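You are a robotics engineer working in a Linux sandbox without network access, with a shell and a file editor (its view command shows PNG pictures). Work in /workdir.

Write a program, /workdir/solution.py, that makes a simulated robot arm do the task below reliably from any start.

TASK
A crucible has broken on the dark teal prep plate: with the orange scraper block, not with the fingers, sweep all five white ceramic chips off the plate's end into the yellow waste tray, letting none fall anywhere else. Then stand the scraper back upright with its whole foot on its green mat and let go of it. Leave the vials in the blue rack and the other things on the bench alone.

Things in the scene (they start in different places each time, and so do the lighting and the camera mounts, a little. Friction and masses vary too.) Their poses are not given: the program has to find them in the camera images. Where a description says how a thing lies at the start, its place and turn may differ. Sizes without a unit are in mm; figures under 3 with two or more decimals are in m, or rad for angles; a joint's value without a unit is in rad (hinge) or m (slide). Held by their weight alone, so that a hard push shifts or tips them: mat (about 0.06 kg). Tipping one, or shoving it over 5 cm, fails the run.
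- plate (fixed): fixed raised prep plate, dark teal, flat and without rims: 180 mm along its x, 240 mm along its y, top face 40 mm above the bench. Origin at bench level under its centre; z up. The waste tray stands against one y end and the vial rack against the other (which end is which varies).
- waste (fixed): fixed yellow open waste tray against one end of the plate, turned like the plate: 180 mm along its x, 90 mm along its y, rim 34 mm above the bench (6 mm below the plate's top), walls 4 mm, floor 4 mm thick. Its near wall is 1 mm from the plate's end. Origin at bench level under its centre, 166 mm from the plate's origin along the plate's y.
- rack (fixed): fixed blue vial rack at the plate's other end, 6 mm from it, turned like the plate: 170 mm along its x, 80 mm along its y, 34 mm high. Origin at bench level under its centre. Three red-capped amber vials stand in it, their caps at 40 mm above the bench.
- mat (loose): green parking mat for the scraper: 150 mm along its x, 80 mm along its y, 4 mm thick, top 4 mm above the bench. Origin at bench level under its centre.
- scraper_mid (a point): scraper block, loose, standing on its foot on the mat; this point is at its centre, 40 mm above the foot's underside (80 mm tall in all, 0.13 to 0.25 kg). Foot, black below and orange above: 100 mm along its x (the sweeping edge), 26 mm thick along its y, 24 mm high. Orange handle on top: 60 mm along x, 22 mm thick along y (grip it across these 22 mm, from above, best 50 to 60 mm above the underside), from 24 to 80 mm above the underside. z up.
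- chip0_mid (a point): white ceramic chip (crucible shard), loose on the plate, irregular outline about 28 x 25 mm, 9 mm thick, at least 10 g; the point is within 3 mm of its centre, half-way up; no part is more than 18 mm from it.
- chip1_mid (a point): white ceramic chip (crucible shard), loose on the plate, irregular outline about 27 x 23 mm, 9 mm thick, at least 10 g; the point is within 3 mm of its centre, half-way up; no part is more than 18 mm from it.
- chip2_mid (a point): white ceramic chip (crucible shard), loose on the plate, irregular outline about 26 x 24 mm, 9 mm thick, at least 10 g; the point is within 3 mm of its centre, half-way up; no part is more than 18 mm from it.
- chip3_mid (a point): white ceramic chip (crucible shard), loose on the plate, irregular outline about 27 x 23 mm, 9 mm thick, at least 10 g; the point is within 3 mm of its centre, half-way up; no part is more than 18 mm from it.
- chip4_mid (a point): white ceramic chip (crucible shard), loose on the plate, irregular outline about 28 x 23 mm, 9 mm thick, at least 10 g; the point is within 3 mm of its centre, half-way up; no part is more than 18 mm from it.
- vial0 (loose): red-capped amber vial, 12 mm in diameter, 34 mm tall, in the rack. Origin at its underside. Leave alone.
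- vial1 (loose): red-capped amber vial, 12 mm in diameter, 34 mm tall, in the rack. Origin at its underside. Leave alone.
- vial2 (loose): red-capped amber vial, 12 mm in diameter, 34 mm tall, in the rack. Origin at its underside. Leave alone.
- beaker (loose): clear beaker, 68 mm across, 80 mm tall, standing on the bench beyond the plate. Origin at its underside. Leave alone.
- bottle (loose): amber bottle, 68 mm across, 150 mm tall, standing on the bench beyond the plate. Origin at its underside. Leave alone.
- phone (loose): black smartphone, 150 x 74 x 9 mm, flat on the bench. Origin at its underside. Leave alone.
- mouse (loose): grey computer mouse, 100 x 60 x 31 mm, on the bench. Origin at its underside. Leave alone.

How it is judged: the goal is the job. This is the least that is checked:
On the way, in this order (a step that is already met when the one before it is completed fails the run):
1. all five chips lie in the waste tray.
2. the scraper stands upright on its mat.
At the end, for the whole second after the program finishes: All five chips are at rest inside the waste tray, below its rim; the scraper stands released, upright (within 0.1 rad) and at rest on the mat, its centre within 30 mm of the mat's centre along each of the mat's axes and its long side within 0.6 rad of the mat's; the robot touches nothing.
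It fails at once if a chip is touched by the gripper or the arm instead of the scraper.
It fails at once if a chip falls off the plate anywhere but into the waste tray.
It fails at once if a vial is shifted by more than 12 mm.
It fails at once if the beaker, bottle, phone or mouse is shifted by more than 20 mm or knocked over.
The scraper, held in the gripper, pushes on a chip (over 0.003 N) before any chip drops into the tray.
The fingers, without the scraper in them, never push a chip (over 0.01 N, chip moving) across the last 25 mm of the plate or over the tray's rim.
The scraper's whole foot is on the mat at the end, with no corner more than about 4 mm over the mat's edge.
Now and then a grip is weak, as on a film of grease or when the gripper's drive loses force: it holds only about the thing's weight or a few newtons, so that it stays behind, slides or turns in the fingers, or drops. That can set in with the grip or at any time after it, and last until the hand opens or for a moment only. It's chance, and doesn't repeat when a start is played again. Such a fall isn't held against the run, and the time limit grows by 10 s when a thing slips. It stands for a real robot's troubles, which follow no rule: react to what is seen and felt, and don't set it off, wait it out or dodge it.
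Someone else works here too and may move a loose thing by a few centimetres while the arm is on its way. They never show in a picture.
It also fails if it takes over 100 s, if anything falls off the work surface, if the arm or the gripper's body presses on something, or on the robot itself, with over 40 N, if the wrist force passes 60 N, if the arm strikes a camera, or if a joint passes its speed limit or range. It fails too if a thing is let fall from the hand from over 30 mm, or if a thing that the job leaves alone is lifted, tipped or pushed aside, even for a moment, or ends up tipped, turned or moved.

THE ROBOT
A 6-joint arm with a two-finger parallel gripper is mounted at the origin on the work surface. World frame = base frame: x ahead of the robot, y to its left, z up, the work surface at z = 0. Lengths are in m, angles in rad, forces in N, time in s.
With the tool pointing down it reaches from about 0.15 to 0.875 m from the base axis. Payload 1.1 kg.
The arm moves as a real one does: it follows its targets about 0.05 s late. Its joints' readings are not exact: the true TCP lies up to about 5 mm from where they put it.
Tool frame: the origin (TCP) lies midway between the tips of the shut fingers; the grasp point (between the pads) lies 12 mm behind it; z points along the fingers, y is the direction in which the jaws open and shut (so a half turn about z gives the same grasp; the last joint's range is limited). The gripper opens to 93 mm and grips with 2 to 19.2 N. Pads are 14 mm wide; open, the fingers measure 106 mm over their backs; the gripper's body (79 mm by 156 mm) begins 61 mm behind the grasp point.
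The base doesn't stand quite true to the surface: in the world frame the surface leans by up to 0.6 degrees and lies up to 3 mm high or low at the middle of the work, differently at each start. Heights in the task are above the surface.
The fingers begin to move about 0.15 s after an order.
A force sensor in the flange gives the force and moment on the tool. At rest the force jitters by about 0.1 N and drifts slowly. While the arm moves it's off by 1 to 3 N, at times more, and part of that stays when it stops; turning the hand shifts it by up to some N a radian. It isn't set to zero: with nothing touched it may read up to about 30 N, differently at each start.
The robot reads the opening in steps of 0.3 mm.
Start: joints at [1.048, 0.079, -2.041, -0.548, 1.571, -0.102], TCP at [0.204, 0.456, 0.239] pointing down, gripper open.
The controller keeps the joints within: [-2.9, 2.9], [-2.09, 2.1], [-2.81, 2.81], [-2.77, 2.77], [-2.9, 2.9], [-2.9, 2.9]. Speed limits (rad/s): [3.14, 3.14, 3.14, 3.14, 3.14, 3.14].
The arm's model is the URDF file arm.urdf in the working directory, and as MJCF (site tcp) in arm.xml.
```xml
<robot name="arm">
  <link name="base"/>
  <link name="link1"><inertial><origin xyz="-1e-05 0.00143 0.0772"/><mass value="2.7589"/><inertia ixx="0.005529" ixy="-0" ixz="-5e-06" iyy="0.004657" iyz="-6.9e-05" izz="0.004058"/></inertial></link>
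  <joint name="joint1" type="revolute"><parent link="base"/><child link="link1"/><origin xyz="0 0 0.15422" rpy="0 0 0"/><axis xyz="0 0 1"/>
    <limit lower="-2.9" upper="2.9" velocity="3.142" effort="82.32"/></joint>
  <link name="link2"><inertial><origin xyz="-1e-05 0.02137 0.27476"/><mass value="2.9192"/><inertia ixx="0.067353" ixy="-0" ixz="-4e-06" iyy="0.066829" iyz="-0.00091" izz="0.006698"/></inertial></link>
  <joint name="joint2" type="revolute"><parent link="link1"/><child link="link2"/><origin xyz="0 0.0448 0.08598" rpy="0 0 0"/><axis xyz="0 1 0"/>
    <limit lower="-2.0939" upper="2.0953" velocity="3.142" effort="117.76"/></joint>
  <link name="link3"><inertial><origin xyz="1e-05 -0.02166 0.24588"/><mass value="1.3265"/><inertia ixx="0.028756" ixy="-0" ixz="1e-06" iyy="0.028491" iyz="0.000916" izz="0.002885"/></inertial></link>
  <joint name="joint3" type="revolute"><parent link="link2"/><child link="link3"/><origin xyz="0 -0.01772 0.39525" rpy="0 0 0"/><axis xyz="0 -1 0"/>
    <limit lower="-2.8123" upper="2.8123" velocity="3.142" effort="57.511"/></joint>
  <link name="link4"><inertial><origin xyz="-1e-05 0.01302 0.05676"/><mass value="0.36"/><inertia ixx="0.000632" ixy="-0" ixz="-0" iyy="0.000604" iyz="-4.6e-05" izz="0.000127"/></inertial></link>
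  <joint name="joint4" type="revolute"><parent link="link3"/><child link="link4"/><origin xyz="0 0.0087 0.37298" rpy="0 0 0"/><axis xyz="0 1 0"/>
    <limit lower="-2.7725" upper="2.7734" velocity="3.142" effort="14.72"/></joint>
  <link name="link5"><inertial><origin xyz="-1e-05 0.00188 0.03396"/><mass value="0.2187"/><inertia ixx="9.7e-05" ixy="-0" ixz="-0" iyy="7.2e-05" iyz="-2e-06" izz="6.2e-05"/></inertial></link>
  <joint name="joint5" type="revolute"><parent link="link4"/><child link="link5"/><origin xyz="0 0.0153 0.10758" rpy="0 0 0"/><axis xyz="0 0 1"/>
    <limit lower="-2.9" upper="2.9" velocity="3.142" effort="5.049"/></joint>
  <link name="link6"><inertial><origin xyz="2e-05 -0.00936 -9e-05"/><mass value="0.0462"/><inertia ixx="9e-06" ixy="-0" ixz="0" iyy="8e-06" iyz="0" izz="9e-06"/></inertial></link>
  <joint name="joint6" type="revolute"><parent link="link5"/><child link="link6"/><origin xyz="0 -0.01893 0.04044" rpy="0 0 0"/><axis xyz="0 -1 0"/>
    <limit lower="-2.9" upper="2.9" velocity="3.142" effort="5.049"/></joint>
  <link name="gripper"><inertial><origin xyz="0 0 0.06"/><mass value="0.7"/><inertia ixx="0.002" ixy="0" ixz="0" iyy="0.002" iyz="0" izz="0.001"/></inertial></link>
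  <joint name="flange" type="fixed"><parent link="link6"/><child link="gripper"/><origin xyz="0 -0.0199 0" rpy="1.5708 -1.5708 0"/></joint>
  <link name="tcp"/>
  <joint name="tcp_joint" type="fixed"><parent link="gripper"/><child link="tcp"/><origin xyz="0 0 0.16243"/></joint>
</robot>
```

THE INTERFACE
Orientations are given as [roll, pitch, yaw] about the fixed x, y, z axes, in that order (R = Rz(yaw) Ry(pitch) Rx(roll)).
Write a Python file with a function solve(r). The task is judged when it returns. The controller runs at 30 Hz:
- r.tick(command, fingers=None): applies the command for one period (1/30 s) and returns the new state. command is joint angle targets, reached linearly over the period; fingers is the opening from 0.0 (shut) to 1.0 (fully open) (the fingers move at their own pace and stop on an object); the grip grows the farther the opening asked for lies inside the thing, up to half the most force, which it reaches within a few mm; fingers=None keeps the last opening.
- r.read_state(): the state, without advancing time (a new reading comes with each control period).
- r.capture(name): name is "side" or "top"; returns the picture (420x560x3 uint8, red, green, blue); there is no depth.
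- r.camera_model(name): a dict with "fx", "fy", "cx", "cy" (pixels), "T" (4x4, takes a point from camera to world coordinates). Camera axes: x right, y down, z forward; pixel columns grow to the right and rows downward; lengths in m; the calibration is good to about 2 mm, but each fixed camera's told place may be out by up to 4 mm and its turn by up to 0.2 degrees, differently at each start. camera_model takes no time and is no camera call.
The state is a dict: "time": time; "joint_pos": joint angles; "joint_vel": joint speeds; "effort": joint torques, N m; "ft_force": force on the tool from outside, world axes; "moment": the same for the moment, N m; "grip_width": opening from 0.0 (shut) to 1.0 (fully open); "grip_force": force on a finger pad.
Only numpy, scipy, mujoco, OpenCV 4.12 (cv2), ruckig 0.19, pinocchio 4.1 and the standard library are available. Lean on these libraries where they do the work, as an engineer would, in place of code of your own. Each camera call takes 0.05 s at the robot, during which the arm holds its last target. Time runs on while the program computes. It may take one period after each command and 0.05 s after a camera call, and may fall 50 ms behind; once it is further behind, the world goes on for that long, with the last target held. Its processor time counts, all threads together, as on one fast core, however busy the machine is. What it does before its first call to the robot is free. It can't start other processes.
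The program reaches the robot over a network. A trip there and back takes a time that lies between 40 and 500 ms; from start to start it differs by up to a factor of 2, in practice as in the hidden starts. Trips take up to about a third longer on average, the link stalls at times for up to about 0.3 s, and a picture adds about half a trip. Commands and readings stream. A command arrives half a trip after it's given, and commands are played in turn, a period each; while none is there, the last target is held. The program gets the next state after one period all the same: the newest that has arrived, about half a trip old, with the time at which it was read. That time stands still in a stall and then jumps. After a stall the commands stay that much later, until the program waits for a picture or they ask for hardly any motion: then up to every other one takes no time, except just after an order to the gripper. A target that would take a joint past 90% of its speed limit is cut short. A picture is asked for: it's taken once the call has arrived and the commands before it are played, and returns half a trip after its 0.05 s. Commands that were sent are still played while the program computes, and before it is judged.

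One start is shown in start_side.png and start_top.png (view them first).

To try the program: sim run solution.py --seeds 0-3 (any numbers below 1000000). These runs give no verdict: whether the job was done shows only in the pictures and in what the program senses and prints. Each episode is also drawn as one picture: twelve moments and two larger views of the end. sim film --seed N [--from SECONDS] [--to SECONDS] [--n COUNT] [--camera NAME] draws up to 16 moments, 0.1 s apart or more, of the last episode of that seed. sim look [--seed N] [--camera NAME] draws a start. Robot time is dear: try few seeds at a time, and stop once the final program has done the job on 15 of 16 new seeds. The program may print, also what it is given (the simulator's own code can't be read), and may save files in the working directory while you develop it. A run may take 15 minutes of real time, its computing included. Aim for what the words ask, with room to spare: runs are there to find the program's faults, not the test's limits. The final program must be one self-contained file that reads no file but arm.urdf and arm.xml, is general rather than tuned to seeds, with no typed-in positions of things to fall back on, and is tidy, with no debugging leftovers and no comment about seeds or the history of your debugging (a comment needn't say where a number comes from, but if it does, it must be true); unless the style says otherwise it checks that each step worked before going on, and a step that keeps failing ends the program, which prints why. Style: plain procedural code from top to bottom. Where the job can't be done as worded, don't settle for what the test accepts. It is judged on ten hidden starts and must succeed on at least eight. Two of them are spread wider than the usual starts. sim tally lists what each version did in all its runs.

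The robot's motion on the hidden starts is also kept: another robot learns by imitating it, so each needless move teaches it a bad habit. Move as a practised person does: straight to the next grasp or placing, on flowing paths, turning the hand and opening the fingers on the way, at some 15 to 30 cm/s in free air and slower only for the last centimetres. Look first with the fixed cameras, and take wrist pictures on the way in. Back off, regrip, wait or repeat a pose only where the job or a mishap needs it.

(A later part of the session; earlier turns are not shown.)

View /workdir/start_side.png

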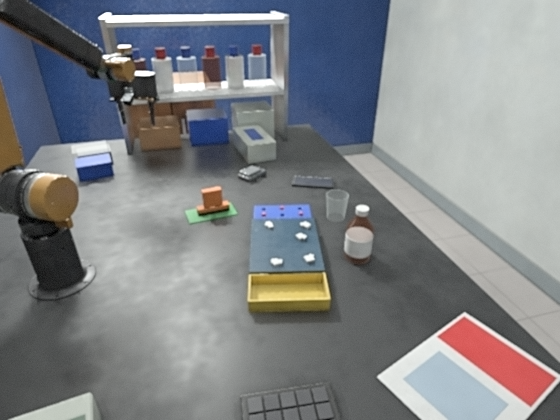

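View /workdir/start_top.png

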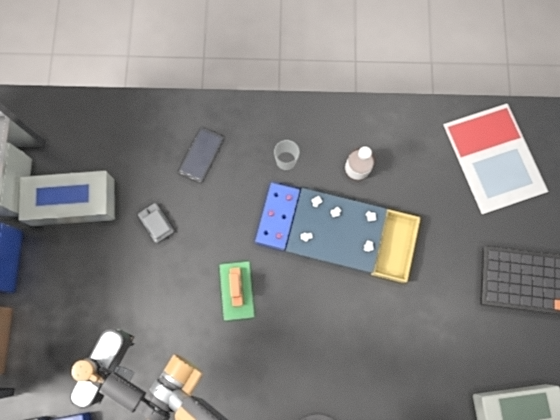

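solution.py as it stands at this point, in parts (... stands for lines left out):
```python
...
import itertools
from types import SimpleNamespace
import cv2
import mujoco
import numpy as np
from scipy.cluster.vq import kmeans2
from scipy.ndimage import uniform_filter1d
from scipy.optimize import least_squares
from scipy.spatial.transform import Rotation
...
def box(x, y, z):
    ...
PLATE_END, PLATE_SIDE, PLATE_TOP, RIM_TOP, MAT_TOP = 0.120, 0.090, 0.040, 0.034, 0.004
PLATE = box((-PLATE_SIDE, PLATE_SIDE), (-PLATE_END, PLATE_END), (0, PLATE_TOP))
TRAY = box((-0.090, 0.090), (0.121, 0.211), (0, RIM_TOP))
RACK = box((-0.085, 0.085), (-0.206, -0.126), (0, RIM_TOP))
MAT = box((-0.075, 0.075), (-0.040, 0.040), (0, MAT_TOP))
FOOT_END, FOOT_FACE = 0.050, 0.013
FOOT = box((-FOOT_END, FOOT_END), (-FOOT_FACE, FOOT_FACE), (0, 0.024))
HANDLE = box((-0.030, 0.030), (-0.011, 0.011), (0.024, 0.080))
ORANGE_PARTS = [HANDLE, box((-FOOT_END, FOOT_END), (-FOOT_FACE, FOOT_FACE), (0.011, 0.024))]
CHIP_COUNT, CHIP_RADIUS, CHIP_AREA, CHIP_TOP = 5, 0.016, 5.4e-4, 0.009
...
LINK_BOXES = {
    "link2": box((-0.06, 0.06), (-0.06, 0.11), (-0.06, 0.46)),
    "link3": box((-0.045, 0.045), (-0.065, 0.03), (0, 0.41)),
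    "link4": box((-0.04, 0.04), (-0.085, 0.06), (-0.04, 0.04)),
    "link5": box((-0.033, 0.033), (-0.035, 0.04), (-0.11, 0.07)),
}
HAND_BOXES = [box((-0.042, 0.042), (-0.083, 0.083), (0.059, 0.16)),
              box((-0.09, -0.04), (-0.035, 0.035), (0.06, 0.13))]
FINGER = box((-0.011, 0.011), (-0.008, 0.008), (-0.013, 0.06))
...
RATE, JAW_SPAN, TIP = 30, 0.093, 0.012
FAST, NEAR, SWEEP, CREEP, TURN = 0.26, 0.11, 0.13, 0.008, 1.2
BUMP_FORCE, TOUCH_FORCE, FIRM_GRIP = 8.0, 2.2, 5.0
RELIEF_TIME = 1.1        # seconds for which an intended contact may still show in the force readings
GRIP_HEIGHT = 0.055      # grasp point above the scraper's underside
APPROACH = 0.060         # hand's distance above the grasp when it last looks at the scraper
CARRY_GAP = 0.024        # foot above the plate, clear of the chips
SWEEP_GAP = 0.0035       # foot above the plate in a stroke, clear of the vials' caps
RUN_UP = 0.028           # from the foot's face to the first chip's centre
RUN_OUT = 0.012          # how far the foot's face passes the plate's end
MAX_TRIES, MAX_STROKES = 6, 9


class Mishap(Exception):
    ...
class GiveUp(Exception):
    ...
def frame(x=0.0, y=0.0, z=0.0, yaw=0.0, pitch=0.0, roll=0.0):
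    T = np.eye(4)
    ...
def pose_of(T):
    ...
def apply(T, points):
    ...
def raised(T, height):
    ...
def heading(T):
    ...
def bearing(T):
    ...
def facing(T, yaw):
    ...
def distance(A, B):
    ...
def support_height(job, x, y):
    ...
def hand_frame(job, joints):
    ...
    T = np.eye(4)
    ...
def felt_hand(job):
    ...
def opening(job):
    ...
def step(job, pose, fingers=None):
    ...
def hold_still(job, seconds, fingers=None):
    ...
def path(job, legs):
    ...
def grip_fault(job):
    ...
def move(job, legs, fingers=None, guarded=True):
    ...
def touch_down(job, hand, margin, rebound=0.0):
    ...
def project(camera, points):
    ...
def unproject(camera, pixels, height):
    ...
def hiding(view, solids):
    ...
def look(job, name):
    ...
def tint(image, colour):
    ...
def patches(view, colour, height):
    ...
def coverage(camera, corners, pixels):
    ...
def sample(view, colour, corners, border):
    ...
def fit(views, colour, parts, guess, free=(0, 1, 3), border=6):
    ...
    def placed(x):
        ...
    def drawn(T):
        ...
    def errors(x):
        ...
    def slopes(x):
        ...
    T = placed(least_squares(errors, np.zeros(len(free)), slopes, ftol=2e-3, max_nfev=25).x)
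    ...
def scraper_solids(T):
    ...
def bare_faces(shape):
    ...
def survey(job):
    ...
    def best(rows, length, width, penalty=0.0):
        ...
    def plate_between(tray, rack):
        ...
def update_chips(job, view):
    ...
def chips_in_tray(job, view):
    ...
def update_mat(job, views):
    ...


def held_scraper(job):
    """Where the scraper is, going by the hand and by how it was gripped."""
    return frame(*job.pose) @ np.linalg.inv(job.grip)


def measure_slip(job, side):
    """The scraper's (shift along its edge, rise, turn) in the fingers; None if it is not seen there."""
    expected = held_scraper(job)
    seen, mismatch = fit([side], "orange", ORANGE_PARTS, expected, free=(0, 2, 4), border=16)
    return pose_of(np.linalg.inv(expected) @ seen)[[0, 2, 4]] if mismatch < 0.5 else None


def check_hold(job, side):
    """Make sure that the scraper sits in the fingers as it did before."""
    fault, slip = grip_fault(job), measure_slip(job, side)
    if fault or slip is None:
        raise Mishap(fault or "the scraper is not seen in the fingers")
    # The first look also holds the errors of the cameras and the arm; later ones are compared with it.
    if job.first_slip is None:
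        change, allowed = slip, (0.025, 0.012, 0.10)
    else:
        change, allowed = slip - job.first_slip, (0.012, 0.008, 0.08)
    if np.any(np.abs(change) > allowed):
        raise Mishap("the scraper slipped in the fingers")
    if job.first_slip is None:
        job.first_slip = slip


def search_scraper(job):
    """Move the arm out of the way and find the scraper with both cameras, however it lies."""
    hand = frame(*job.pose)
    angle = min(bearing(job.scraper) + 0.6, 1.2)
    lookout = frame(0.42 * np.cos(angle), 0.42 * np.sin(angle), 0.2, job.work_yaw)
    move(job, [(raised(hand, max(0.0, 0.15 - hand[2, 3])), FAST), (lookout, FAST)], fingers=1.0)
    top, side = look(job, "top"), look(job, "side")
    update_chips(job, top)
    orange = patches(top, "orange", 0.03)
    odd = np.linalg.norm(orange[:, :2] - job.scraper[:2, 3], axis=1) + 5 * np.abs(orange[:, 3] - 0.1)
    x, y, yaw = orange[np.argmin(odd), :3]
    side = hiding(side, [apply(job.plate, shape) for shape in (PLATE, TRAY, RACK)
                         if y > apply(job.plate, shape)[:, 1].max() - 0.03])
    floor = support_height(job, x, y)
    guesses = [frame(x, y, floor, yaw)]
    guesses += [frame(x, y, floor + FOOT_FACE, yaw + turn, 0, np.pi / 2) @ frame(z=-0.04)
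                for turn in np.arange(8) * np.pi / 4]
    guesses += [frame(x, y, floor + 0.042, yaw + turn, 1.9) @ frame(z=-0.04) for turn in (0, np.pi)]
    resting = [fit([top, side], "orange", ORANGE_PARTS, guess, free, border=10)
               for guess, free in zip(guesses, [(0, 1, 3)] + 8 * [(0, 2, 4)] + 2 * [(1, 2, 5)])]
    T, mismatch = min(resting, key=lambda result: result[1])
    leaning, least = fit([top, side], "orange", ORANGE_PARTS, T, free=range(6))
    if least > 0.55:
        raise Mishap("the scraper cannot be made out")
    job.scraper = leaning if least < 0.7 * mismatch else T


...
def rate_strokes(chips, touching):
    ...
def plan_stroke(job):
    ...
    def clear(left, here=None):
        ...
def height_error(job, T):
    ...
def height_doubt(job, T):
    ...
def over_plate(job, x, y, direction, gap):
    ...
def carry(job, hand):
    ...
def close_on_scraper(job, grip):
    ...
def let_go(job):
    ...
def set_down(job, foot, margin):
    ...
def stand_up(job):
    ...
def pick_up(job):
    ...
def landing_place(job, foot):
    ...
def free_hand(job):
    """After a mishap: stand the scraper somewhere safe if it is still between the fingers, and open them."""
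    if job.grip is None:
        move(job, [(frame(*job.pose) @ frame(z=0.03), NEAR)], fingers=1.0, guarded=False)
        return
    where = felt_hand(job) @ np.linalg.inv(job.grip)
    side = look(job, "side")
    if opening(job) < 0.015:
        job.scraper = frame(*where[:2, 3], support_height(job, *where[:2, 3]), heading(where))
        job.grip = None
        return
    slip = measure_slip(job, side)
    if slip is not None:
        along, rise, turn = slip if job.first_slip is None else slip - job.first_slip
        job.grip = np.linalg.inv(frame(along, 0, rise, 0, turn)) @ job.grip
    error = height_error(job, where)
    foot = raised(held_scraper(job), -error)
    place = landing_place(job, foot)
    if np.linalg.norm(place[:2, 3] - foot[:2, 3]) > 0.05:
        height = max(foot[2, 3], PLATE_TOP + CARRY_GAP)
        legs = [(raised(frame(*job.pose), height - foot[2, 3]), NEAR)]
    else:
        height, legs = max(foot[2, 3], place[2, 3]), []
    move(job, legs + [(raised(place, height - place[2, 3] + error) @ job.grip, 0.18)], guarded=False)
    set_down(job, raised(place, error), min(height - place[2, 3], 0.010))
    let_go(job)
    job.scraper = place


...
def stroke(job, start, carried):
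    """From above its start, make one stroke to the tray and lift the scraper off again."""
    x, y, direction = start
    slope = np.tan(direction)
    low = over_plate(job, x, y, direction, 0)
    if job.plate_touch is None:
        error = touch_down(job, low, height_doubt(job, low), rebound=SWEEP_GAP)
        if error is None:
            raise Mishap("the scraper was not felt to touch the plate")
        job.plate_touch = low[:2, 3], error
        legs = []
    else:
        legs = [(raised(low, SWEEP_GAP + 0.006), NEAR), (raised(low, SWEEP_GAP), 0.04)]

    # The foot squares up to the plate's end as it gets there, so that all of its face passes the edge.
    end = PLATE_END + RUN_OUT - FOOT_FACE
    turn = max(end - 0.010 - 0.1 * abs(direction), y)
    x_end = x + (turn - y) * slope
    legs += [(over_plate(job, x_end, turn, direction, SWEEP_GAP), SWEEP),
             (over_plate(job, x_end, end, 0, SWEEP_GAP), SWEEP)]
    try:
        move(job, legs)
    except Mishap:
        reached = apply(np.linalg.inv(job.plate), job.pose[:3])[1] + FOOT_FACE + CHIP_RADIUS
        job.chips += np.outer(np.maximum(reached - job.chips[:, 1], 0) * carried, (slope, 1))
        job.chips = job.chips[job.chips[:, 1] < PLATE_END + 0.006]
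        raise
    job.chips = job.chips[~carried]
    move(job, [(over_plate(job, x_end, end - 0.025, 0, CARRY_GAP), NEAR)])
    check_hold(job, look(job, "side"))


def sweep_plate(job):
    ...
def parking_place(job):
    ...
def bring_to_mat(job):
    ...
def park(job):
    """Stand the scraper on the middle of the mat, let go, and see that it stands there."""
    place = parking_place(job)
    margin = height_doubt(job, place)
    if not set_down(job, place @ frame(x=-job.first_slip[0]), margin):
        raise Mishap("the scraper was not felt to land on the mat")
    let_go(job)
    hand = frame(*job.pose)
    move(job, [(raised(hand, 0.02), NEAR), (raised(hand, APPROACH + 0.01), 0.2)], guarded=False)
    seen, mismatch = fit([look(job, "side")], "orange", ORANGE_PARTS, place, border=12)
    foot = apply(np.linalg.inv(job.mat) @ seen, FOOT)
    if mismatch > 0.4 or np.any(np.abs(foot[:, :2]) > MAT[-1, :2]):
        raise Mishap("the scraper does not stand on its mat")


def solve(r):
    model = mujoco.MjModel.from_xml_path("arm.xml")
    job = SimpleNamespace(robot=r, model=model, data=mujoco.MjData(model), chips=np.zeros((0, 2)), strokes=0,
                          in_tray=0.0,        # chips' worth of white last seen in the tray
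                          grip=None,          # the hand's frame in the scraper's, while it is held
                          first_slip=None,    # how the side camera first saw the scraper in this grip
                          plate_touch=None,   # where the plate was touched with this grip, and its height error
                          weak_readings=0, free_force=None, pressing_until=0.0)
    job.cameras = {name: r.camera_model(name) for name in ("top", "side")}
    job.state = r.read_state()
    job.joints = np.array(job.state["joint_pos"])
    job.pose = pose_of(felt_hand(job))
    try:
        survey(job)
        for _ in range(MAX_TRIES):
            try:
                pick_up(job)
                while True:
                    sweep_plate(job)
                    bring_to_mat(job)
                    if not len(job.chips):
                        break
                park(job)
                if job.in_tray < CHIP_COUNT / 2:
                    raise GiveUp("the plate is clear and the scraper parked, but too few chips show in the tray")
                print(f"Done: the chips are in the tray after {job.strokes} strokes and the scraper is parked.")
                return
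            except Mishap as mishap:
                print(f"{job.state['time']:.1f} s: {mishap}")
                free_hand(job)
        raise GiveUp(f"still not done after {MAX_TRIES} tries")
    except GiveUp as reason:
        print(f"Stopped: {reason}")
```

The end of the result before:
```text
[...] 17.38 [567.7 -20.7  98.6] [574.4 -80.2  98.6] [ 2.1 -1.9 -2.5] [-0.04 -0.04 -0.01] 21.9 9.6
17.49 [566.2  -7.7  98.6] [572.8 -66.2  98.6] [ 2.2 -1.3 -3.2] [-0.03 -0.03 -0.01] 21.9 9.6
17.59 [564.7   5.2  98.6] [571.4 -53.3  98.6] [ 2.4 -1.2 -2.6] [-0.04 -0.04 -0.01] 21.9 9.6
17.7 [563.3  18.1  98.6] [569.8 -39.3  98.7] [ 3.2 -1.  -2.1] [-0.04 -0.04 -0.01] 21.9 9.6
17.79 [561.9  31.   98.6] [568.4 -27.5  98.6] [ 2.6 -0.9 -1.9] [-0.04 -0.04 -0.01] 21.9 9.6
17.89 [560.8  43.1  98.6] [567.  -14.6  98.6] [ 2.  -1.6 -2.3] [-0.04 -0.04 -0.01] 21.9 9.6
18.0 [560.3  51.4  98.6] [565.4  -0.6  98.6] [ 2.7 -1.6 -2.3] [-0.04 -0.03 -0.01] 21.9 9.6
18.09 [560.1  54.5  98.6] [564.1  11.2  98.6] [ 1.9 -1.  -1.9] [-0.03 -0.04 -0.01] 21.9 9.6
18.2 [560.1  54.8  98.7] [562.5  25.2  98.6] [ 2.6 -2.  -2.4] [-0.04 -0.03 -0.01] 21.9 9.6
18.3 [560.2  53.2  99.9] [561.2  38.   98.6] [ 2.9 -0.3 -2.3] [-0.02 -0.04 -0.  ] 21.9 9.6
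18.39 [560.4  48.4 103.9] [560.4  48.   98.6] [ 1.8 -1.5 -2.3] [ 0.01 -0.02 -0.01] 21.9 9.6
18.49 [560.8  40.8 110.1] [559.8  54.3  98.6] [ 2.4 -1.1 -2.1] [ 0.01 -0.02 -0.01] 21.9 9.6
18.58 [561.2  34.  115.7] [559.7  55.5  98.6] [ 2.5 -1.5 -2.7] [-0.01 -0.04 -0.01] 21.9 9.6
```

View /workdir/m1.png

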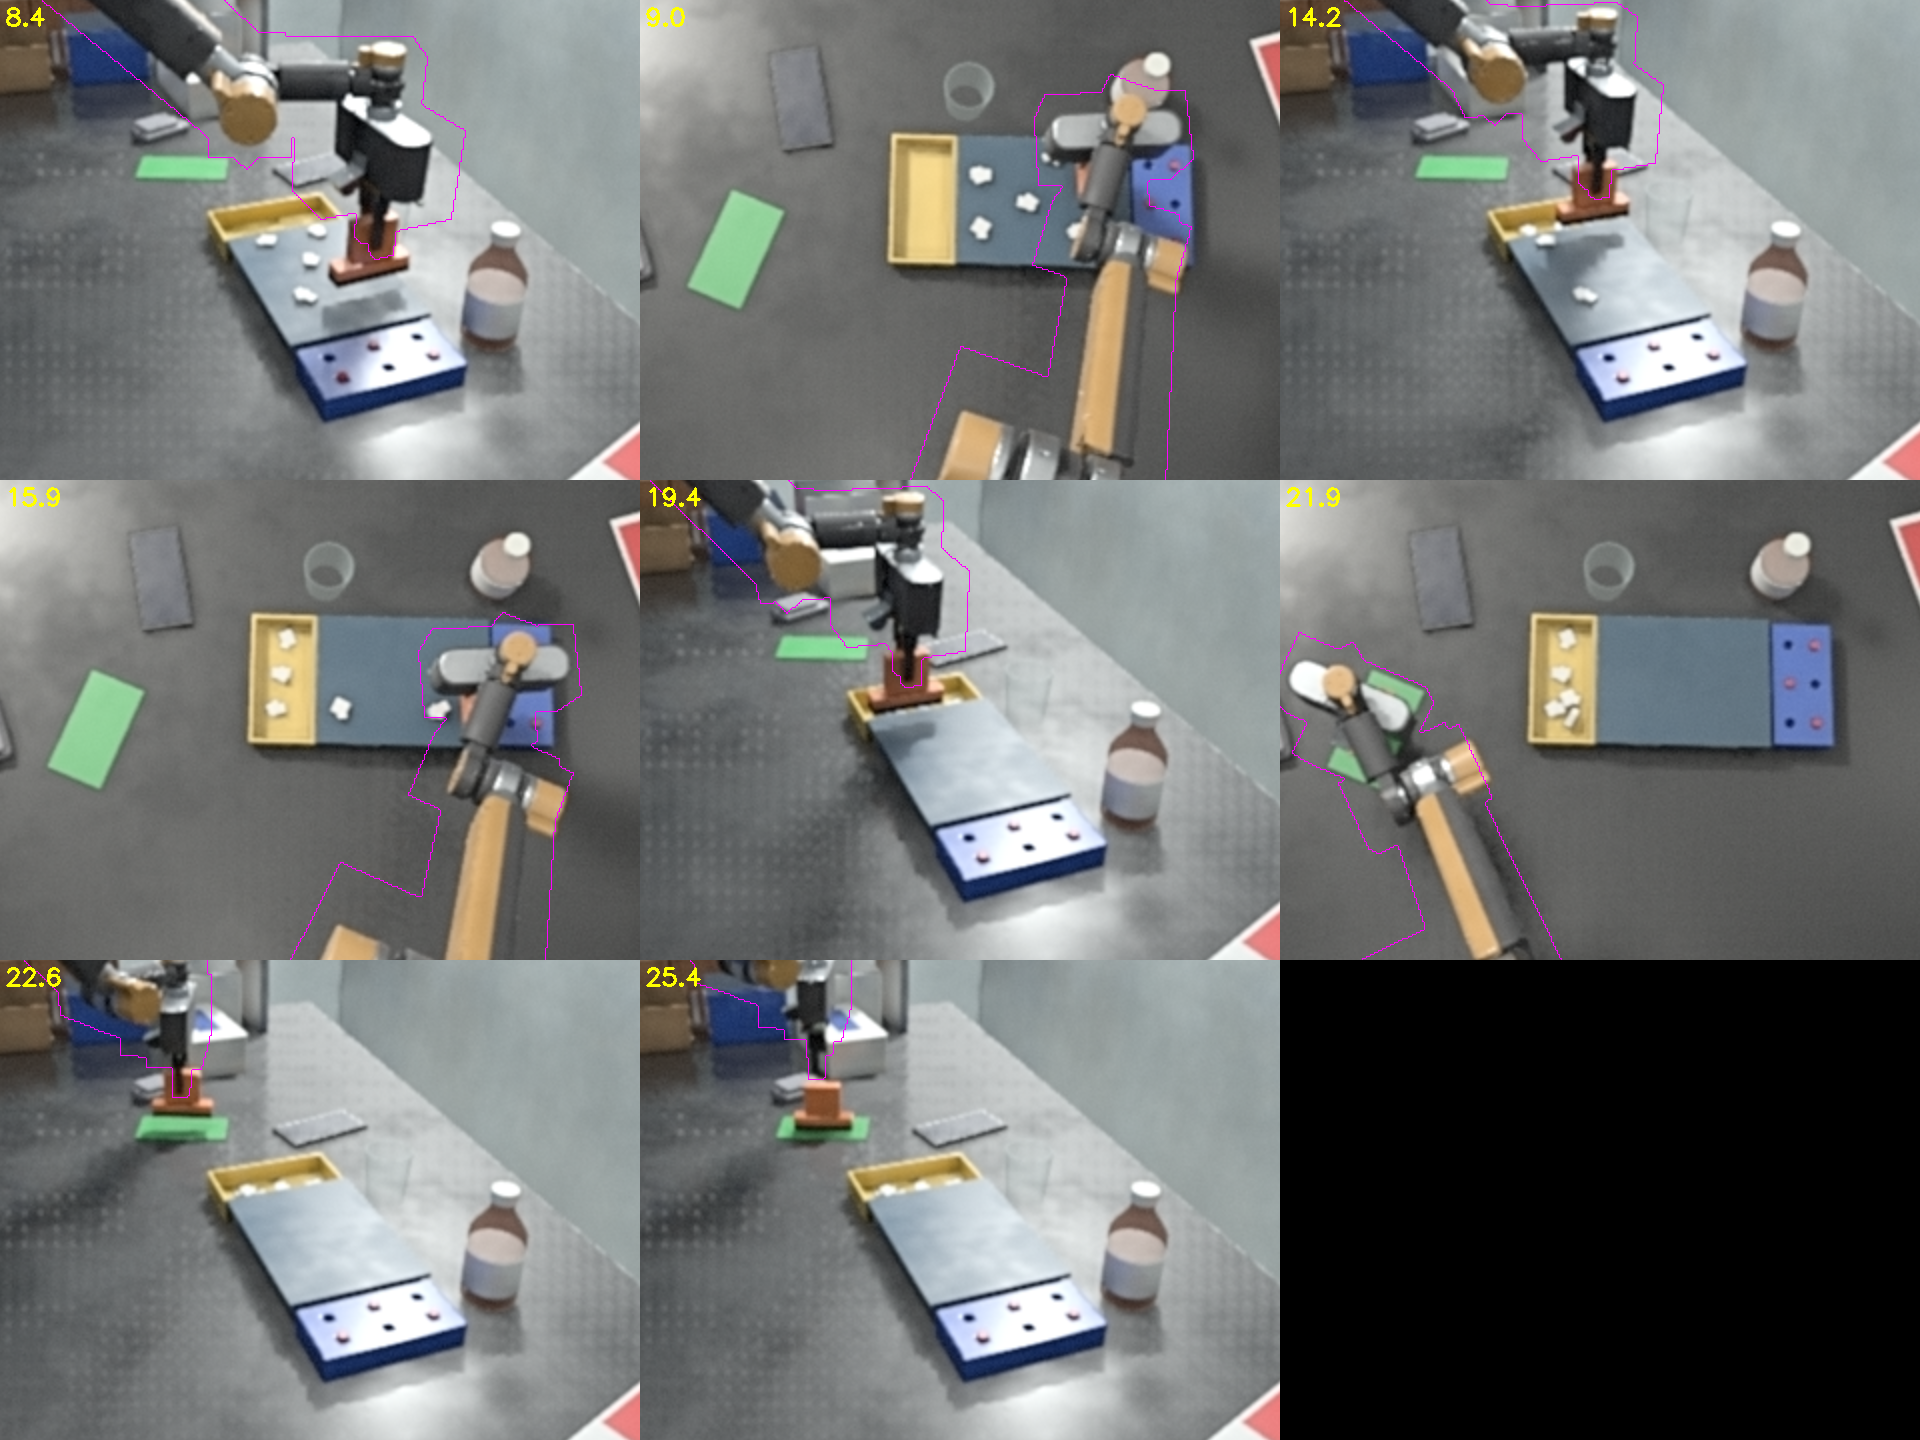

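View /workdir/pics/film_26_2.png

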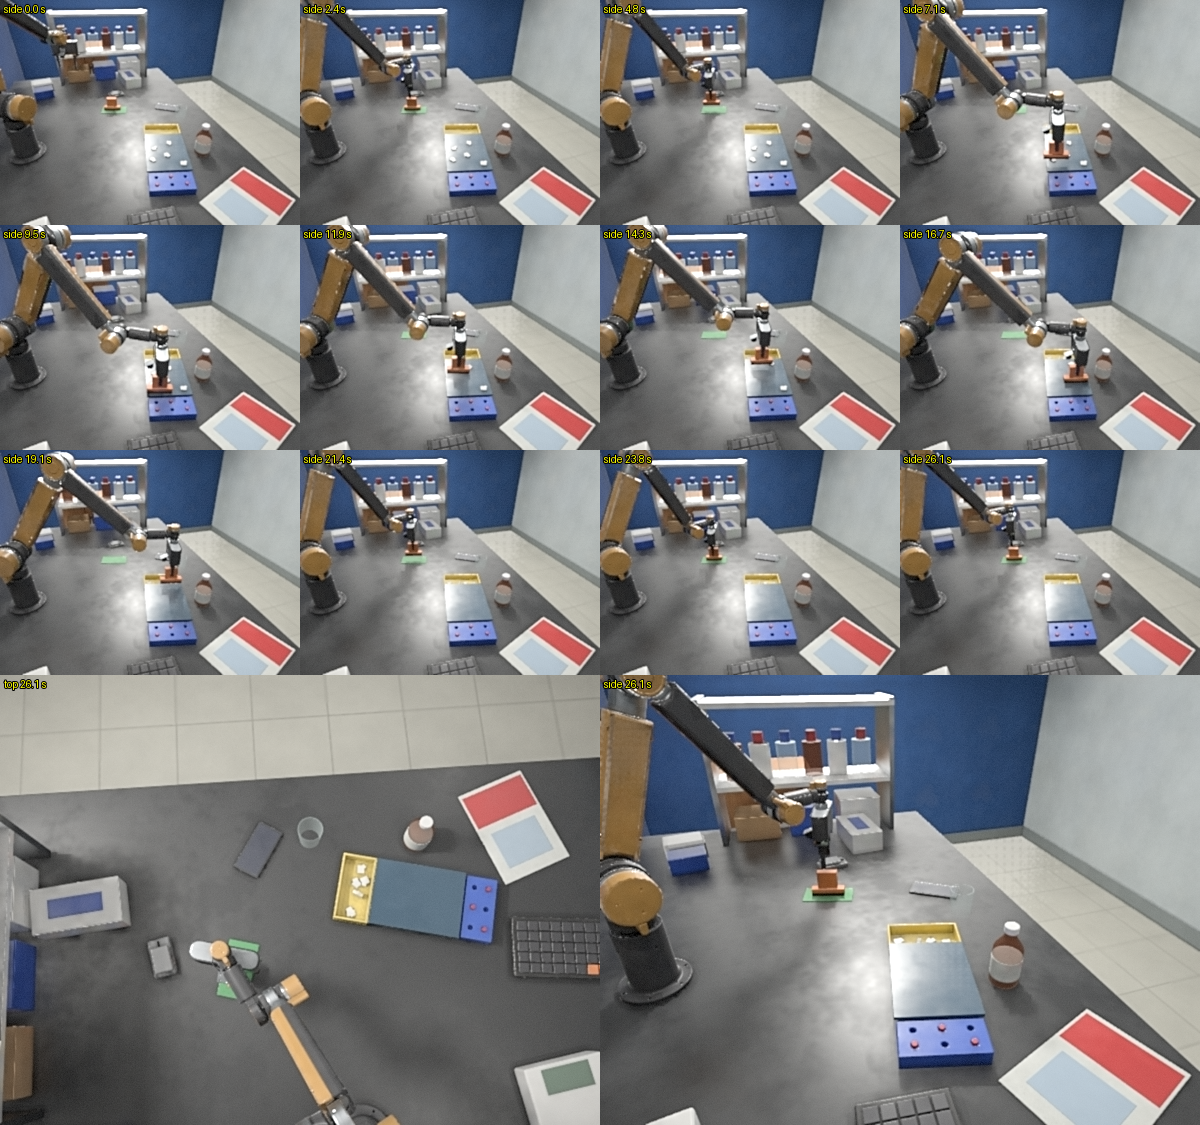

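```bash
cd /workdir; cat > ed.py <<'E'
s=open('solution.py').read()
def rep(a,b):
    global s
    assert s.count(a)==1,(s.count(a),a)
    s=s.replace(a,b)
def save():open('solution.py','w').write(s)
E
python - <<'E'
from ed import *
rep("SWEEP_GAP = 0.0035 ","SWEEP_GAP = 0.004  ")
rep('''        legs = [(raised(low, SWEEP_GAP + 0.006), NEAR), (raised(low, SWEEP_GAP), 0.04)]
''','''        legs = [(raised(low, SWEEP_GAP + 0.006), NEAR), (raised(low, SWEEP_GAP + 0.002), 0.03),
                (over_plate(job, x + 0.012 * slope, y + 0.012, direction, SWEEP_GAP), 0.08)]
''')
rep("turn = max(end - 0.010 - 0.1 * abs(direction), y)","turn = max(end - 0.010 - 0.1 * abs(direction), y + 0.012)")
rep('''        change, allowed = slip, (0.025, 0.012, 0.10)
    else:
        change, allowed = slip - job.first_slip, (0.012, 0.008, 0.08)
''','''        change, allowed = slip, (0.025, 0.013, 0.11)
    else:
        change, allowed = slip - job.first_slip, (0.014, 0.008, 0.11)
''')
rep("        job.first_slip = slip\n","        job.first_slip = slip * (1, 1, 0)\n")
save()
E
cat solution.py wrap.py > dev.py; sim run dev.py --seeds 5-12 | grep -v "plan_stroke\|drawn"
```

```text
seed 5: ran (28.9 s, 0.06 s of it while the program computed)
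  peaks (forces smoothed over 0.04 s; joint_speed as a share of its limit): {'wrist_N': 15.94, 'joint_speed': 0.36}
  printed:
      0.8 update_chips [[-62, -54], [1, -54], [-55, 2], [-61, 78], [51, 88]]
      0.8 survey (array([0.596, 0.017, 3.005]), array([0.511, 0.321, 0.405]))
      3.0 fit (np.float64(0.11), array([-0.   ,  0.   ,  0.102]))
      4.5 update_chips [[-62, -54], [1, -55], [-55, 2], [-61, 78], [51, 88]]
      6.6 measure_slip [-0.001  0.    -0.011]
      7.0 update_chips [[-61, 79], [51, 88], [-62, -54], [1, -55], [-55, 2]]
      9.0 touch_down -1.8 margin 4.5
      12.2 measure_slip [-0.001  0.    -0.007]
      13.8 update_chips [[-61, 79], [-62, -54], [-55, 2]]
      17.4 measure_slip [-0.     0.    -0.005]
      18.8 update_chips [[-61, 75], [-55, 2]]
      21.8 measure_slip [0.001 0.001 0.003]
      24.8 update_chips []
      24.8 chips_in_tray 4.8
      24.8 measure_slip [-0.003  0.001  0.018]
      25.9 touch_down 0.3 margin 2.2
      27.5 fit (np.float64(0.11), array([0.001, 0.004, 0.034]))
    Done: the chips are in the tray after 3 strokes and the scraper is parked.
    data/r_595_-16.pkl
seed 6: ran (24.18 s, 0.05 s of it while the program computed)
  peaks (forces smoothed over 0.04 s; joint_speed as a share of its limit): {'wrist_N': 10.8, 'joint_speed': 0.28}
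  printed:
      0.6 update_chips [[65, -79], [-27, -23], [50, -8], [59, 75], [-22, 89]]
      0.6 survey (array([0.606, 0.013, 3.067]), array([0.391, 0.35 , 2.872]))
      2.6 fit (np.float64(0.09), array([-0.   ,  0.001, -0.053]))
      4.0 update_chips [[65, -79], [-28, -23], [50, -8], [59, 75], [-22, 89]]
      6.4 measure_slip [-0.002  0.002  0.03 ]
      6.8 update_chips [[59, 75], [-22, 89], [65, -79], [-28, -23], [50, -8]]
      8.8 touch_down -1.8 margin 5.8
      12.0 measure_slip [0.002 0.001 0.016]
      13.6 update_chips [[50, -8], [59, 75], [65, -79]]
      17.3 measure_slip [0.001 0.001 0.018]
      20.4 update_chips []
      20.4 chips_in_tray 5.5
      20.4 measure_slip [-0.001 -0.003  0.019]
      21.3 touch_down 0.4 margin 2.0
      22.8 fit (np.float64(0.09), array([ 0.002, -0.002, -0.042]))
    Done: the chips are in the tray after 2 strokes and the scraper is parked.
    data/r_605_-12.pkl
seed 7: ran (25.06 s, 0.06 s of it while the program computed)
  peaks (forces smoothed over 0.04 s; joint_speed as a share of its limit): {'wrist_N': 16.48, 'joint_speed': 0.16}
  printed:
      0.9 update_chips [[8, -86], [56, -27], [-1, -1], [-36, 89], [57, 90]]
      0.9 survey (array([ 0.637, -0.046, -0.161]), array([ 0.589,  0.346, -3.127]))
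      3.5 fit (np.float64(0.11), array([ 0.  ,  0.  , -0.03]))
      5.0 update_chips [[8, -86], [56, -27], [-1, -1], [-36, 89], [57, 90]]
      7.6 measure_slip [-0.     0.     0.011]
      8.1 update_chips [[8, -87], [56, -27], [-1, -1], [-36, 89], [57, 90]]
      10.4 touch_down -2.9 margin 5.8
      12.7 measure_slip [ 0.    -0.003  0.003]
      14.4 update_chips [[56, -27], [-1, -1], [57, 90], [8, -86]]
      18.2 measure_slip [-0.    -0.001  0.021]
      21.0 update_chips []
      21.0 chips_in_tray 5.9
      21.0 measure_slip [-0.001 -0.001  0.001]
      22.0 touch_down 0.5 margin 2.0
      23.6 fit (np.float64(0.12), array([0.001, 0.003, 0.065]))
    Done: the chips are in the tray after 2 strokes and the scraper is parked.
    data/r_637_46.pkl
seed 8: ran (36.55 s, 0.11 s of it while the program computed)
  peaks (forces smoothed over 0.04 s; joint_speed as a share of its limit): {'wrist_N': 18.93, 'joint_speed': 0.2}
  printed:
      0.9 update_chips [[42, -88], [-58, -87], [19, -7], [-48, 45], [8, 86]]
      0.9 survey (array([ 0.541, -0.113, -2.974]), array([0.376, 0.29 , 0.257]))
      3.1 fit (np.float64(0.1), array([-0.   , -0.001,  0.004]))
      4.7 update_chips [[42, -88], [-58, -87], [19, -6], [-48, 45], [8, 86]]
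    5.6 s: the scraper left the fingers
      7.4 fit (np.float64(0.1), array([-0.001,  0.008, -0.001]))
      9.1 update_chips [[42, -88], [-58, -87], [19, -7], [-48, 45], [8, 86]]
      11.8 measure_slip [ 0.001 -0.001  0.01 ]
      12.4 update_chips [[42, -88], [-58, -87], [19, -7], [-48, 45], [8, 86]]
      14.4 touch_down -0.5 margin 6.3
      17.3 measure_slip [ 0.001 -0.     0.026]
      19.2 update_chips [[-48, 45], [42, -88], [-58, -87]]
      22.9 measure_slip [0.001 0.    0.021]
      24.7 update_chips [[-48, 46], [-58, -87]]
      28.5 measure_slip [0.002 0.    0.009]
      32.2 update_chips []
      32.2 chips_in_tray 6.7
      32.2 measure_slip [-0.003 -0.002  0.026]
      33.4 touch_down -0.1 margin 2.0
      35.0 fit (np.float64(0.1), array([-0.002, -0.001,  0.02 ]))
    Done: the chips are in the tray after 3 strokes and the scraper is parked.
    data/r_541_112.pkl
seed 9: ran (24.62 s, 0.05 s of it while the program computed)
  peaks (forces smoothed over 0.04 s; joint_speed as a share of its limit): {'wrist_N': 19.44, 'joint_speed': 0.2}
  printed:
      0.7 update_chips [[17, -74], [-55, -41], [58, -22], [-36, 13], [41, 63]]
      0.7 survey (array([ 0.519, -0.068, -2.977]), array([0.572, 0.314, 0.308]))
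      3.2 fit (np.float64(0.12), array([-0.001,  0.001,  0.022]))
      4.6 update_chips [[17, -74], [-55, -41], [58, -22], [-36, 13], [41, 63]]
      7.0 measure_slip [-0.001  0.001  0.006]
      7.4 update_chips [[41, 64], [17, -74], [-55, -41], [58, -22], [-36, 13]]
      9.1 touch_down 1.3 margin 5.4
      12.3 measure_slip [ 0.    -0.     0.032]
      13.9 update_chips [[-55, -41], [-36, 13]]
      17.2 measure_slip [ 0.001 -0.     0.022]
      20.4 update_chips []
      20.4 chips_in_tray 5.8
      20.4 measure_slip [-0.003  0.     0.023]
      21.7 touch_down -0.4 margin 2.2
      23.2 fit (np.float64(0.11), array([0.001, 0.002, 0.048]))
    Done: the chips are in the tray after 2 strokes and the scraper is parked.
    data/r_518_67.pkl
seed 10: ran (35.76 s, 0.06 s of it while the program computed)
  peaks (forces smoothed over 0.04 s; joint_speed as a share of its limit): {'wrist_N': 18.33, 'joint_speed': 0.24}
  printed:
      0.9 update_chips [[29, -98], [-62, -37], [68, -24], [11, -11], [-55, 37]]
      0.9 survey (array([ 0.478, -0.16 , -0.212]), array([0.376, 0.325, 3.137]))
      2.9 fit (np.float64(0.11), array([ 0.   ,  0.001, -0.074]))
      4.5 update_chips [[28, -98], [-62, -37], [67, -24], [11, -11], [-55, 37]]
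      7.9 measure_slip [-0.     0.009  0.021]
      8.4 update_chips [[68, -24], [-55, 38], [28, -98], [-62, -37], [11, -11]]
      11.0 touch_down -2.9 margin 8.2
      14.1 measure_slip [-0.002  0.003  0.039]
      15.9 update_chips [[67, -24], [14, -4], [28, -98]]
      19.8 measure_slip [-0.002  0.005  0.031]
      23.1 update_chips []
      23.1 chips_in_tray 4.6
      23.1 measure_slip [-0.002  0.001  0.023]
    23.1 s: the scraper slipped in the fingers
      23.7 measure_slip [-0.002  0.001  0.022]
      27.2 touch_down -9.1 margin 10.0
      28.0 fit (np.float64(0.15), array([-0.   ,  0.001, -0.004]))
      29.4 update_chips []
      31.4 update_chips []
      31.4 chips_in_tray 4.6
      31.4 measure_slip [-0.001  0.     0.018]
      32.6 touch_down 0.1 margin 2.0
      34.3 fit (np.float64(0.1), array([ 0.001,  0.001, -0.032]))
    Done: the chips are in the tray after 2 strokes and the scraper is parked.
    data/r_478_160.pkl
seed 11: ran (25.63 s, 0.07 s of it while the program computed)
  peaks (forces smoothed over 0.04 s; joint_speed as a share of its limit): {'wrist_N': 13.74, 'joint_speed': 0.16}
  printed:
      0.7 update_chips [[39, -95], [-40, -80], [16, -38], [-16, 53], [63, 60]]
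      0.7 survey (array([ 0.599, -0.13 ,  2.858]), array([0.468, 0.355, 0.281]))
      2.7 fit (np.float64(0.07), array([ 0.   , -0.001, -0.028]))
      4.1 update_chips [[39, -95], [-40, -80], [16, -38], [-16, 53], [63, 60]]
      7.0 measure_slip [ 0.003 -0.002  0.009]
      7.4 update_chips [[39, -95], [-40, -80], [16, -38], [-16, 53], [63, 60]]
      9.2 touch_down 1.9 margin 6.8
      12.4 measure_slip [ 0.005 -0.002  0.02 ]
      14.2 update_chips [[23, -19], [63, 60], [39, -95], [16, -38]]
      18.2 measure_slip [ 0.003 -0.002  0.029]
      21.8 update_chips []
      21.8 chips_in_tray 5.7
      21.8 measure_slip [-0.002 -0.     0.017]
      22.7 touch_down 0.9 margin 2.2
      24.2 fit (np.float64(0.09), array([-0.003,  0.002,  0.058]))
    Done: the chips are in the tray after 2 strokes and the scraper is parked.
    data/r_599_129.pkl
seed 12: ran (26.71 s, 0.06 s of it while the program computed)
  peaks (forces smoothed over 0.04 s; joint_speed as a share of its limit): {'wrist_N': 17.42, 'joint_speed': 0.23}
  printed:
      0.9 update_chips [[-57, -84], [28, -66], [7, -8], [42, 49], [-18, 92]]
      0.9 survey (array([ 0.578, -0.024, -0.195]), array([0.463, 0.441, 0.041]))
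      3.0 fit (np.float64(0.09), array([-0.   , -0.   ,  0.049]))
      4.6 update_chips [[-57, -84], [28, -66], [7, -8], [42, 49], [-18, 92]]
      8.1 measure_slip [-0.001  0.003  0.004]
      8.7 update_chips [[6, -8], [42, 49], [-18, 91], [-57, -84], [28, -66]]
      10.5 touch_down 3.5 margin 8.5
      13.9 measure_slip [-0.002 -0.001  0.014]
      15.6 update_chips [[-57, -84]]
      19.4 measure_slip [-0.003  0.     0.034]
      22.4 update_chips []
      22.4 chips_in_tray 4.8
      22.4 measure_slip [-0.001 -0.     0.004]
      23.6 touch_down 0.2 margin 2.2
      25.2 fit (np.float64(0.1), array([0.001, 0.004, 0.065]))
    Done: the chips are in the tray after 2 strokes and the scraper is parked.
    data/r_577_24.pkl
8 run
```

```bash
cd /workdir; python - <<'E'
from ed import *
a=s.index("def measure_slip");b=s.index("def search_scraper")
import ed
ed.s=s[:a]+'''def measure_slip(job, side):
    """The scraper's (shift along its edge, rise, turn) in the fingers; None if it is not seen there.

    What the first look at this grip showed is put down to the errors of the cameras and the arm.
    It is taken off in full at the place of that look, and less with distance from it.
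    """
    expected = held_scraper(job)
    seen, mismatch = fit([side], "orange", ORANGE_PARTS, expected, free=(0, 2, 4), border=16)
    if mismatch > 0.5:
        return None
    slip = pose_of(np.linalg.inv(expected) @ seen)[[0, 2, 4]]
    if job.first_look is None:
        return slip
    place, first = job.first_look
    share = 1 - distance(expected, place) / max(distance(job.scraper, place), 0.4)
    return slip - first * (1, max(share, 0), 0)


def check_hold(job, side):
    """Make sure that the scraper still sits in the fingers as it was gripped."""
    fault, slip = grip_fault(job), measure_slip(job, side)
    if fault or slip is None:
        raise Mishap(fault or "the scraper is not seen in the fingers")
    here = held_scraper(job)
    sag = 0.012 if job.first_look is None else 0.006 + 0.01 * distance(here, job.first_look[0])
    if abs(slip[0]) > 0.02 or slip[1] < -sag or abs(slip[2]) > 0.11:
        raise Mishap("the scraper slipped in the fingers")
    if job.first_look is None:
        job.first_look = here, slip


'''+s[b:]
rep("slip if job.first_slip is None else slip - job.first_slip","slip")
rep("place @ frame(x=-job.first_slip[0])","place")
rep("first_slip=None,    # how the side camera first saw the scraper in this grip","first_look=None,    # where the side camera first checked this grip, and what it showed")
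ed.s=ed.s.replace("first_slip","first_look")
save()
E
cat > inj.py <<'E'

class _Proxy:
    def __init__(s,r):s.r=r;s.t=None;s.done=False;s.on=False;s.n=0
    def __getattr__(s,n):return getattr(s.r,n)
    def fake(s,st):
        if s.t is not None and s.t<=st['time']<=s.end and st['grip_width']<.3 and st['grip_width']>.16:st=dict(st,grip_force=9.6)
        return st
    def read_state(s):return s.fake(s.r.read_state())
    def tick(s,q,f=None):
        j=_J.get('j')
        if j is not None and hasattr(j,'mat') and not s.done and j.grip is not None and WHEN(j,apply(np.linalg.inv(j.plate),j.pose[:3])):
            s.done=s.on=True;s.t=j.state['time'];s.end=1e9;print('  INJECT',s.t)
        if s.on:
            s.n+=1
            if f==1.0:s.on=False;s.end=j.state['time']+1
            elif s.n>TICKS:s.on=False;f=0.;s.end=j.state['time']+1.2
            else:f=WIDTH/93
        return s.fake(s.r.tick(q,f))
_s2=solve
def solve(r):_s2(_Proxy(r))
E
mk(){ (cat solution.py wrap.py; echo "$2"; cat inj.py) > $1; }
mk iA.py "WHEN=lambda j,p:j.strokes==1 and j.plate_touch is not None and p[1]>0;TICKS=9999;WIDTH=22.6"
mk iB.py "WHEN=lambda j,p:j.strokes==1 and j.first_look is not None and j.pose[2]>.112 and len(j.chips)<5 and p[1]<.07;TICKS=2;WIDTH=22.8"
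(cat solution.py wrap.py; cat <<'E'
_sv=survey
def survey(j):
    _sv(j);j.scraper=j.scraper@frame(.022,-.03,0,.25);j.mat=j.mat@frame(.022,-.03,0,.25)
_bm=bring_to_mat
def bring_to_mat(j):
    print(pose_of(j.mat));j.mat=j.mat@frame(-.02,.03,0,-.2);_bm(j);print(pose_of(j.mat))
E
) > iC.py
(sim run iA.py --seeds 1; sim run iB.py --seeds 6;  sim run iC.py --seeds 9) | grep -v "plan_stroke"
```

```text
seed 1: ran (34.03 s, 0.06 s of it while the program computed)
  peaks (forces smoothed over 0.04 s; joint_speed as a share of its limit): {'wrist_N': 20.05, 'joint_speed': 0.29}
  printed:
      0.6 update_chips [[-7, -70], [43, -34], [-64, -33], [58, 60], [10, 83]]
      0.6 survey (array([ 0.587, -0.113,  0.27 ]), array([0.426, 0.4  , 2.943]))
      2.5 fit (np.float64(0.1), array([-0.   ,  0.001, -0.02 ]))
      3.9 update_chips [[-7, -70], [-64, -33], [43, -34], [58, 60], [10, 83]]
      7.6 measure_slip [0.002 0.005 0.042]
      7.9 update_chips [[43, -34], [-64, -32], [58, 60], [10, 83], [-7, -70]]
      10.3 touch_down -1.1 margin 9.1
      INJECT 11.3083
    12.7 s: bumped into something
      13.1 measure_slip [-0.002 -0.004  0.02 ]
      15.0 touch_down None margin 1.1
      15.7 fit (np.float64(0.24), array([0.005, 0.008, 0.012]))
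      17.0 update_chips [[25, 106], [-39, 106], [43, -34], [58, 60], [14, 106]]
      18.2 measure_slip [-0.002  0.002  0.031]
      18.6 update_chips [[25, 106], [-39, 106], [43, -34], [58, 60], [14, 106]]
      20.1 touch_down 0.3 margin 2.8
      22.1 measure_slip [-0.001 -0.     0.01 ]
      23.6 update_chips [[59, 60], [43, -34]]
      26.7 measure_slip [-0.002 -0.     0.021]
      29.8 update_chips []
      29.8 chips_in_tray 4.8
      29.8 measure_slip [-0.003  0.     0.045]
      31.2 touch_down 1.5 margin 7.1
      32.6 fit (np.float64(0.09), array([-0.004,  0.009, -0.02 ]))
    Done: the chips are in the tray after 3 strokes and the scraper is parked.
    data/r_587_113.pkl
seed 1 drawn, picture: /workdir/pics/film_35_1.png
1 run
seed 6: ran (33.44 s, 0.07 s of it while the program computed)
  peaks (forces smoothed over 0.04 s; joint_speed as a share of its limit): {'wrist_N': 19.27, 'joint_speed': 0.28}
  printed:
      0.6 update_chips [[65, -79], [-27, -23], [50, -8], [59, 75], [-22, 89]]
      0.6 survey (array([0.606, 0.013, 3.067]), array([0.391, 0.35 , 2.872]))
      2.6 fit (np.float64(0.09), array([-0.   ,  0.002, -0.058]))
      4.0 update_chips [[65, -79], [-28, -23], [50, -8], [59, 75], [-22, 89]]
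      6.4 measure_slip [-0.002  0.002  0.031]
      6.8 update_chips [[59, 75], [-22, 89], [65, -79], [-28, -23], [50, -8]]
      8.9 touch_down -1.8 margin 5.8
      12.1 measure_slip [0.004 0.001 0.016]
      INJECT 12.3
      13.7 update_chips [[59, 75], [65, -79]]
    14.5 s: bumped into something
      14.9 measure_slip [-0.007 -0.013  0.031]
      18.0 touch_down 0.1 margin 10.0
      18.8 fit (np.float64(0.16), array([ 0.001, -0.001,  0.055]))
      19.9 update_chips [[59, 75], [65, -79]]
      21.3 measure_slip [-0.003  0.     0.019]
      21.6 update_chips [[59, 75], [65, -79]]
      23.1 touch_down 0.5 margin 3.0
      26.3 measure_slip [ 0.002 -0.001  0.01 ]
      29.4 update_chips []
      29.4 chips_in_tray 3.6
      29.4 measure_slip [ 0.    -0.005  0.004]
      30.6 touch_down 2.1 margin 5.8
      32.0 fit (np.float64(0.09), array([-0.001, -0.002, -0.041]))
    Done: the chips are in the tray after 3 strokes and the scraper is parked.
    data/r_605_-12.pkl
seed 6 drawn, picture: /workdir/pics/film_36_6.png
1 run
seed 9: ran (25.41 s, 0.06 s of it while the program computed)
  peaks (forces smoothed over 0.04 s; joint_speed as a share of its limit): {'wrist_N': 18.84, 'joint_speed': 0.23}
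  printed:
      0.7 update_chips [[17, -74], [-55, -41], [58, -22], [-36, 13], [41, 63]]
      0.7 survey (array([ 0.519, -0.068, -2.977]), array([0.572, 0.314, 0.308]))
      3.3 fit (np.float64(0.12), array([-0.014,  0.036, -0.211]))
      5.2 update_chips [[17, -73], [-55, -41], [59, -22], [-36, 13], [41, 63]]
      7.5 measure_slip [-0.     0.     0.008]
      7.9 update_chips [[41, 64], [17, -73], [-55, -41], [59, -22], [-36, 13]]
      9.6 touch_down 1.4 margin 5.4
      12.8 measure_slip [ 0.001 -0.001  0.04 ]
      14.4 update_chips [[-55, -41], [-36, 13]]
      17.7 measure_slip [ 0.002 -0.     0.019]
    [0.582 0.324 0.    0.304 0.    0.   ]
      21.0 update_chips []
      21.0 chips_in_tray 5.8
      21.0 measure_slip [-0.002 -0.001  0.028]
    [0.581 0.321 0.    0.294 0.    0.   ]
      22.5 touch_down -0.2 margin 2.1
      24.0 fit (np.float64(0.11), array([0.002, 0.002, 0.047]))
    Done: the chips are in the tray after 2 strokes and the scraper is parked.
    data/r_518_67.pkl
seed 9 drawn, picture: /workdir/pics/film_37_9.png
1 run
```

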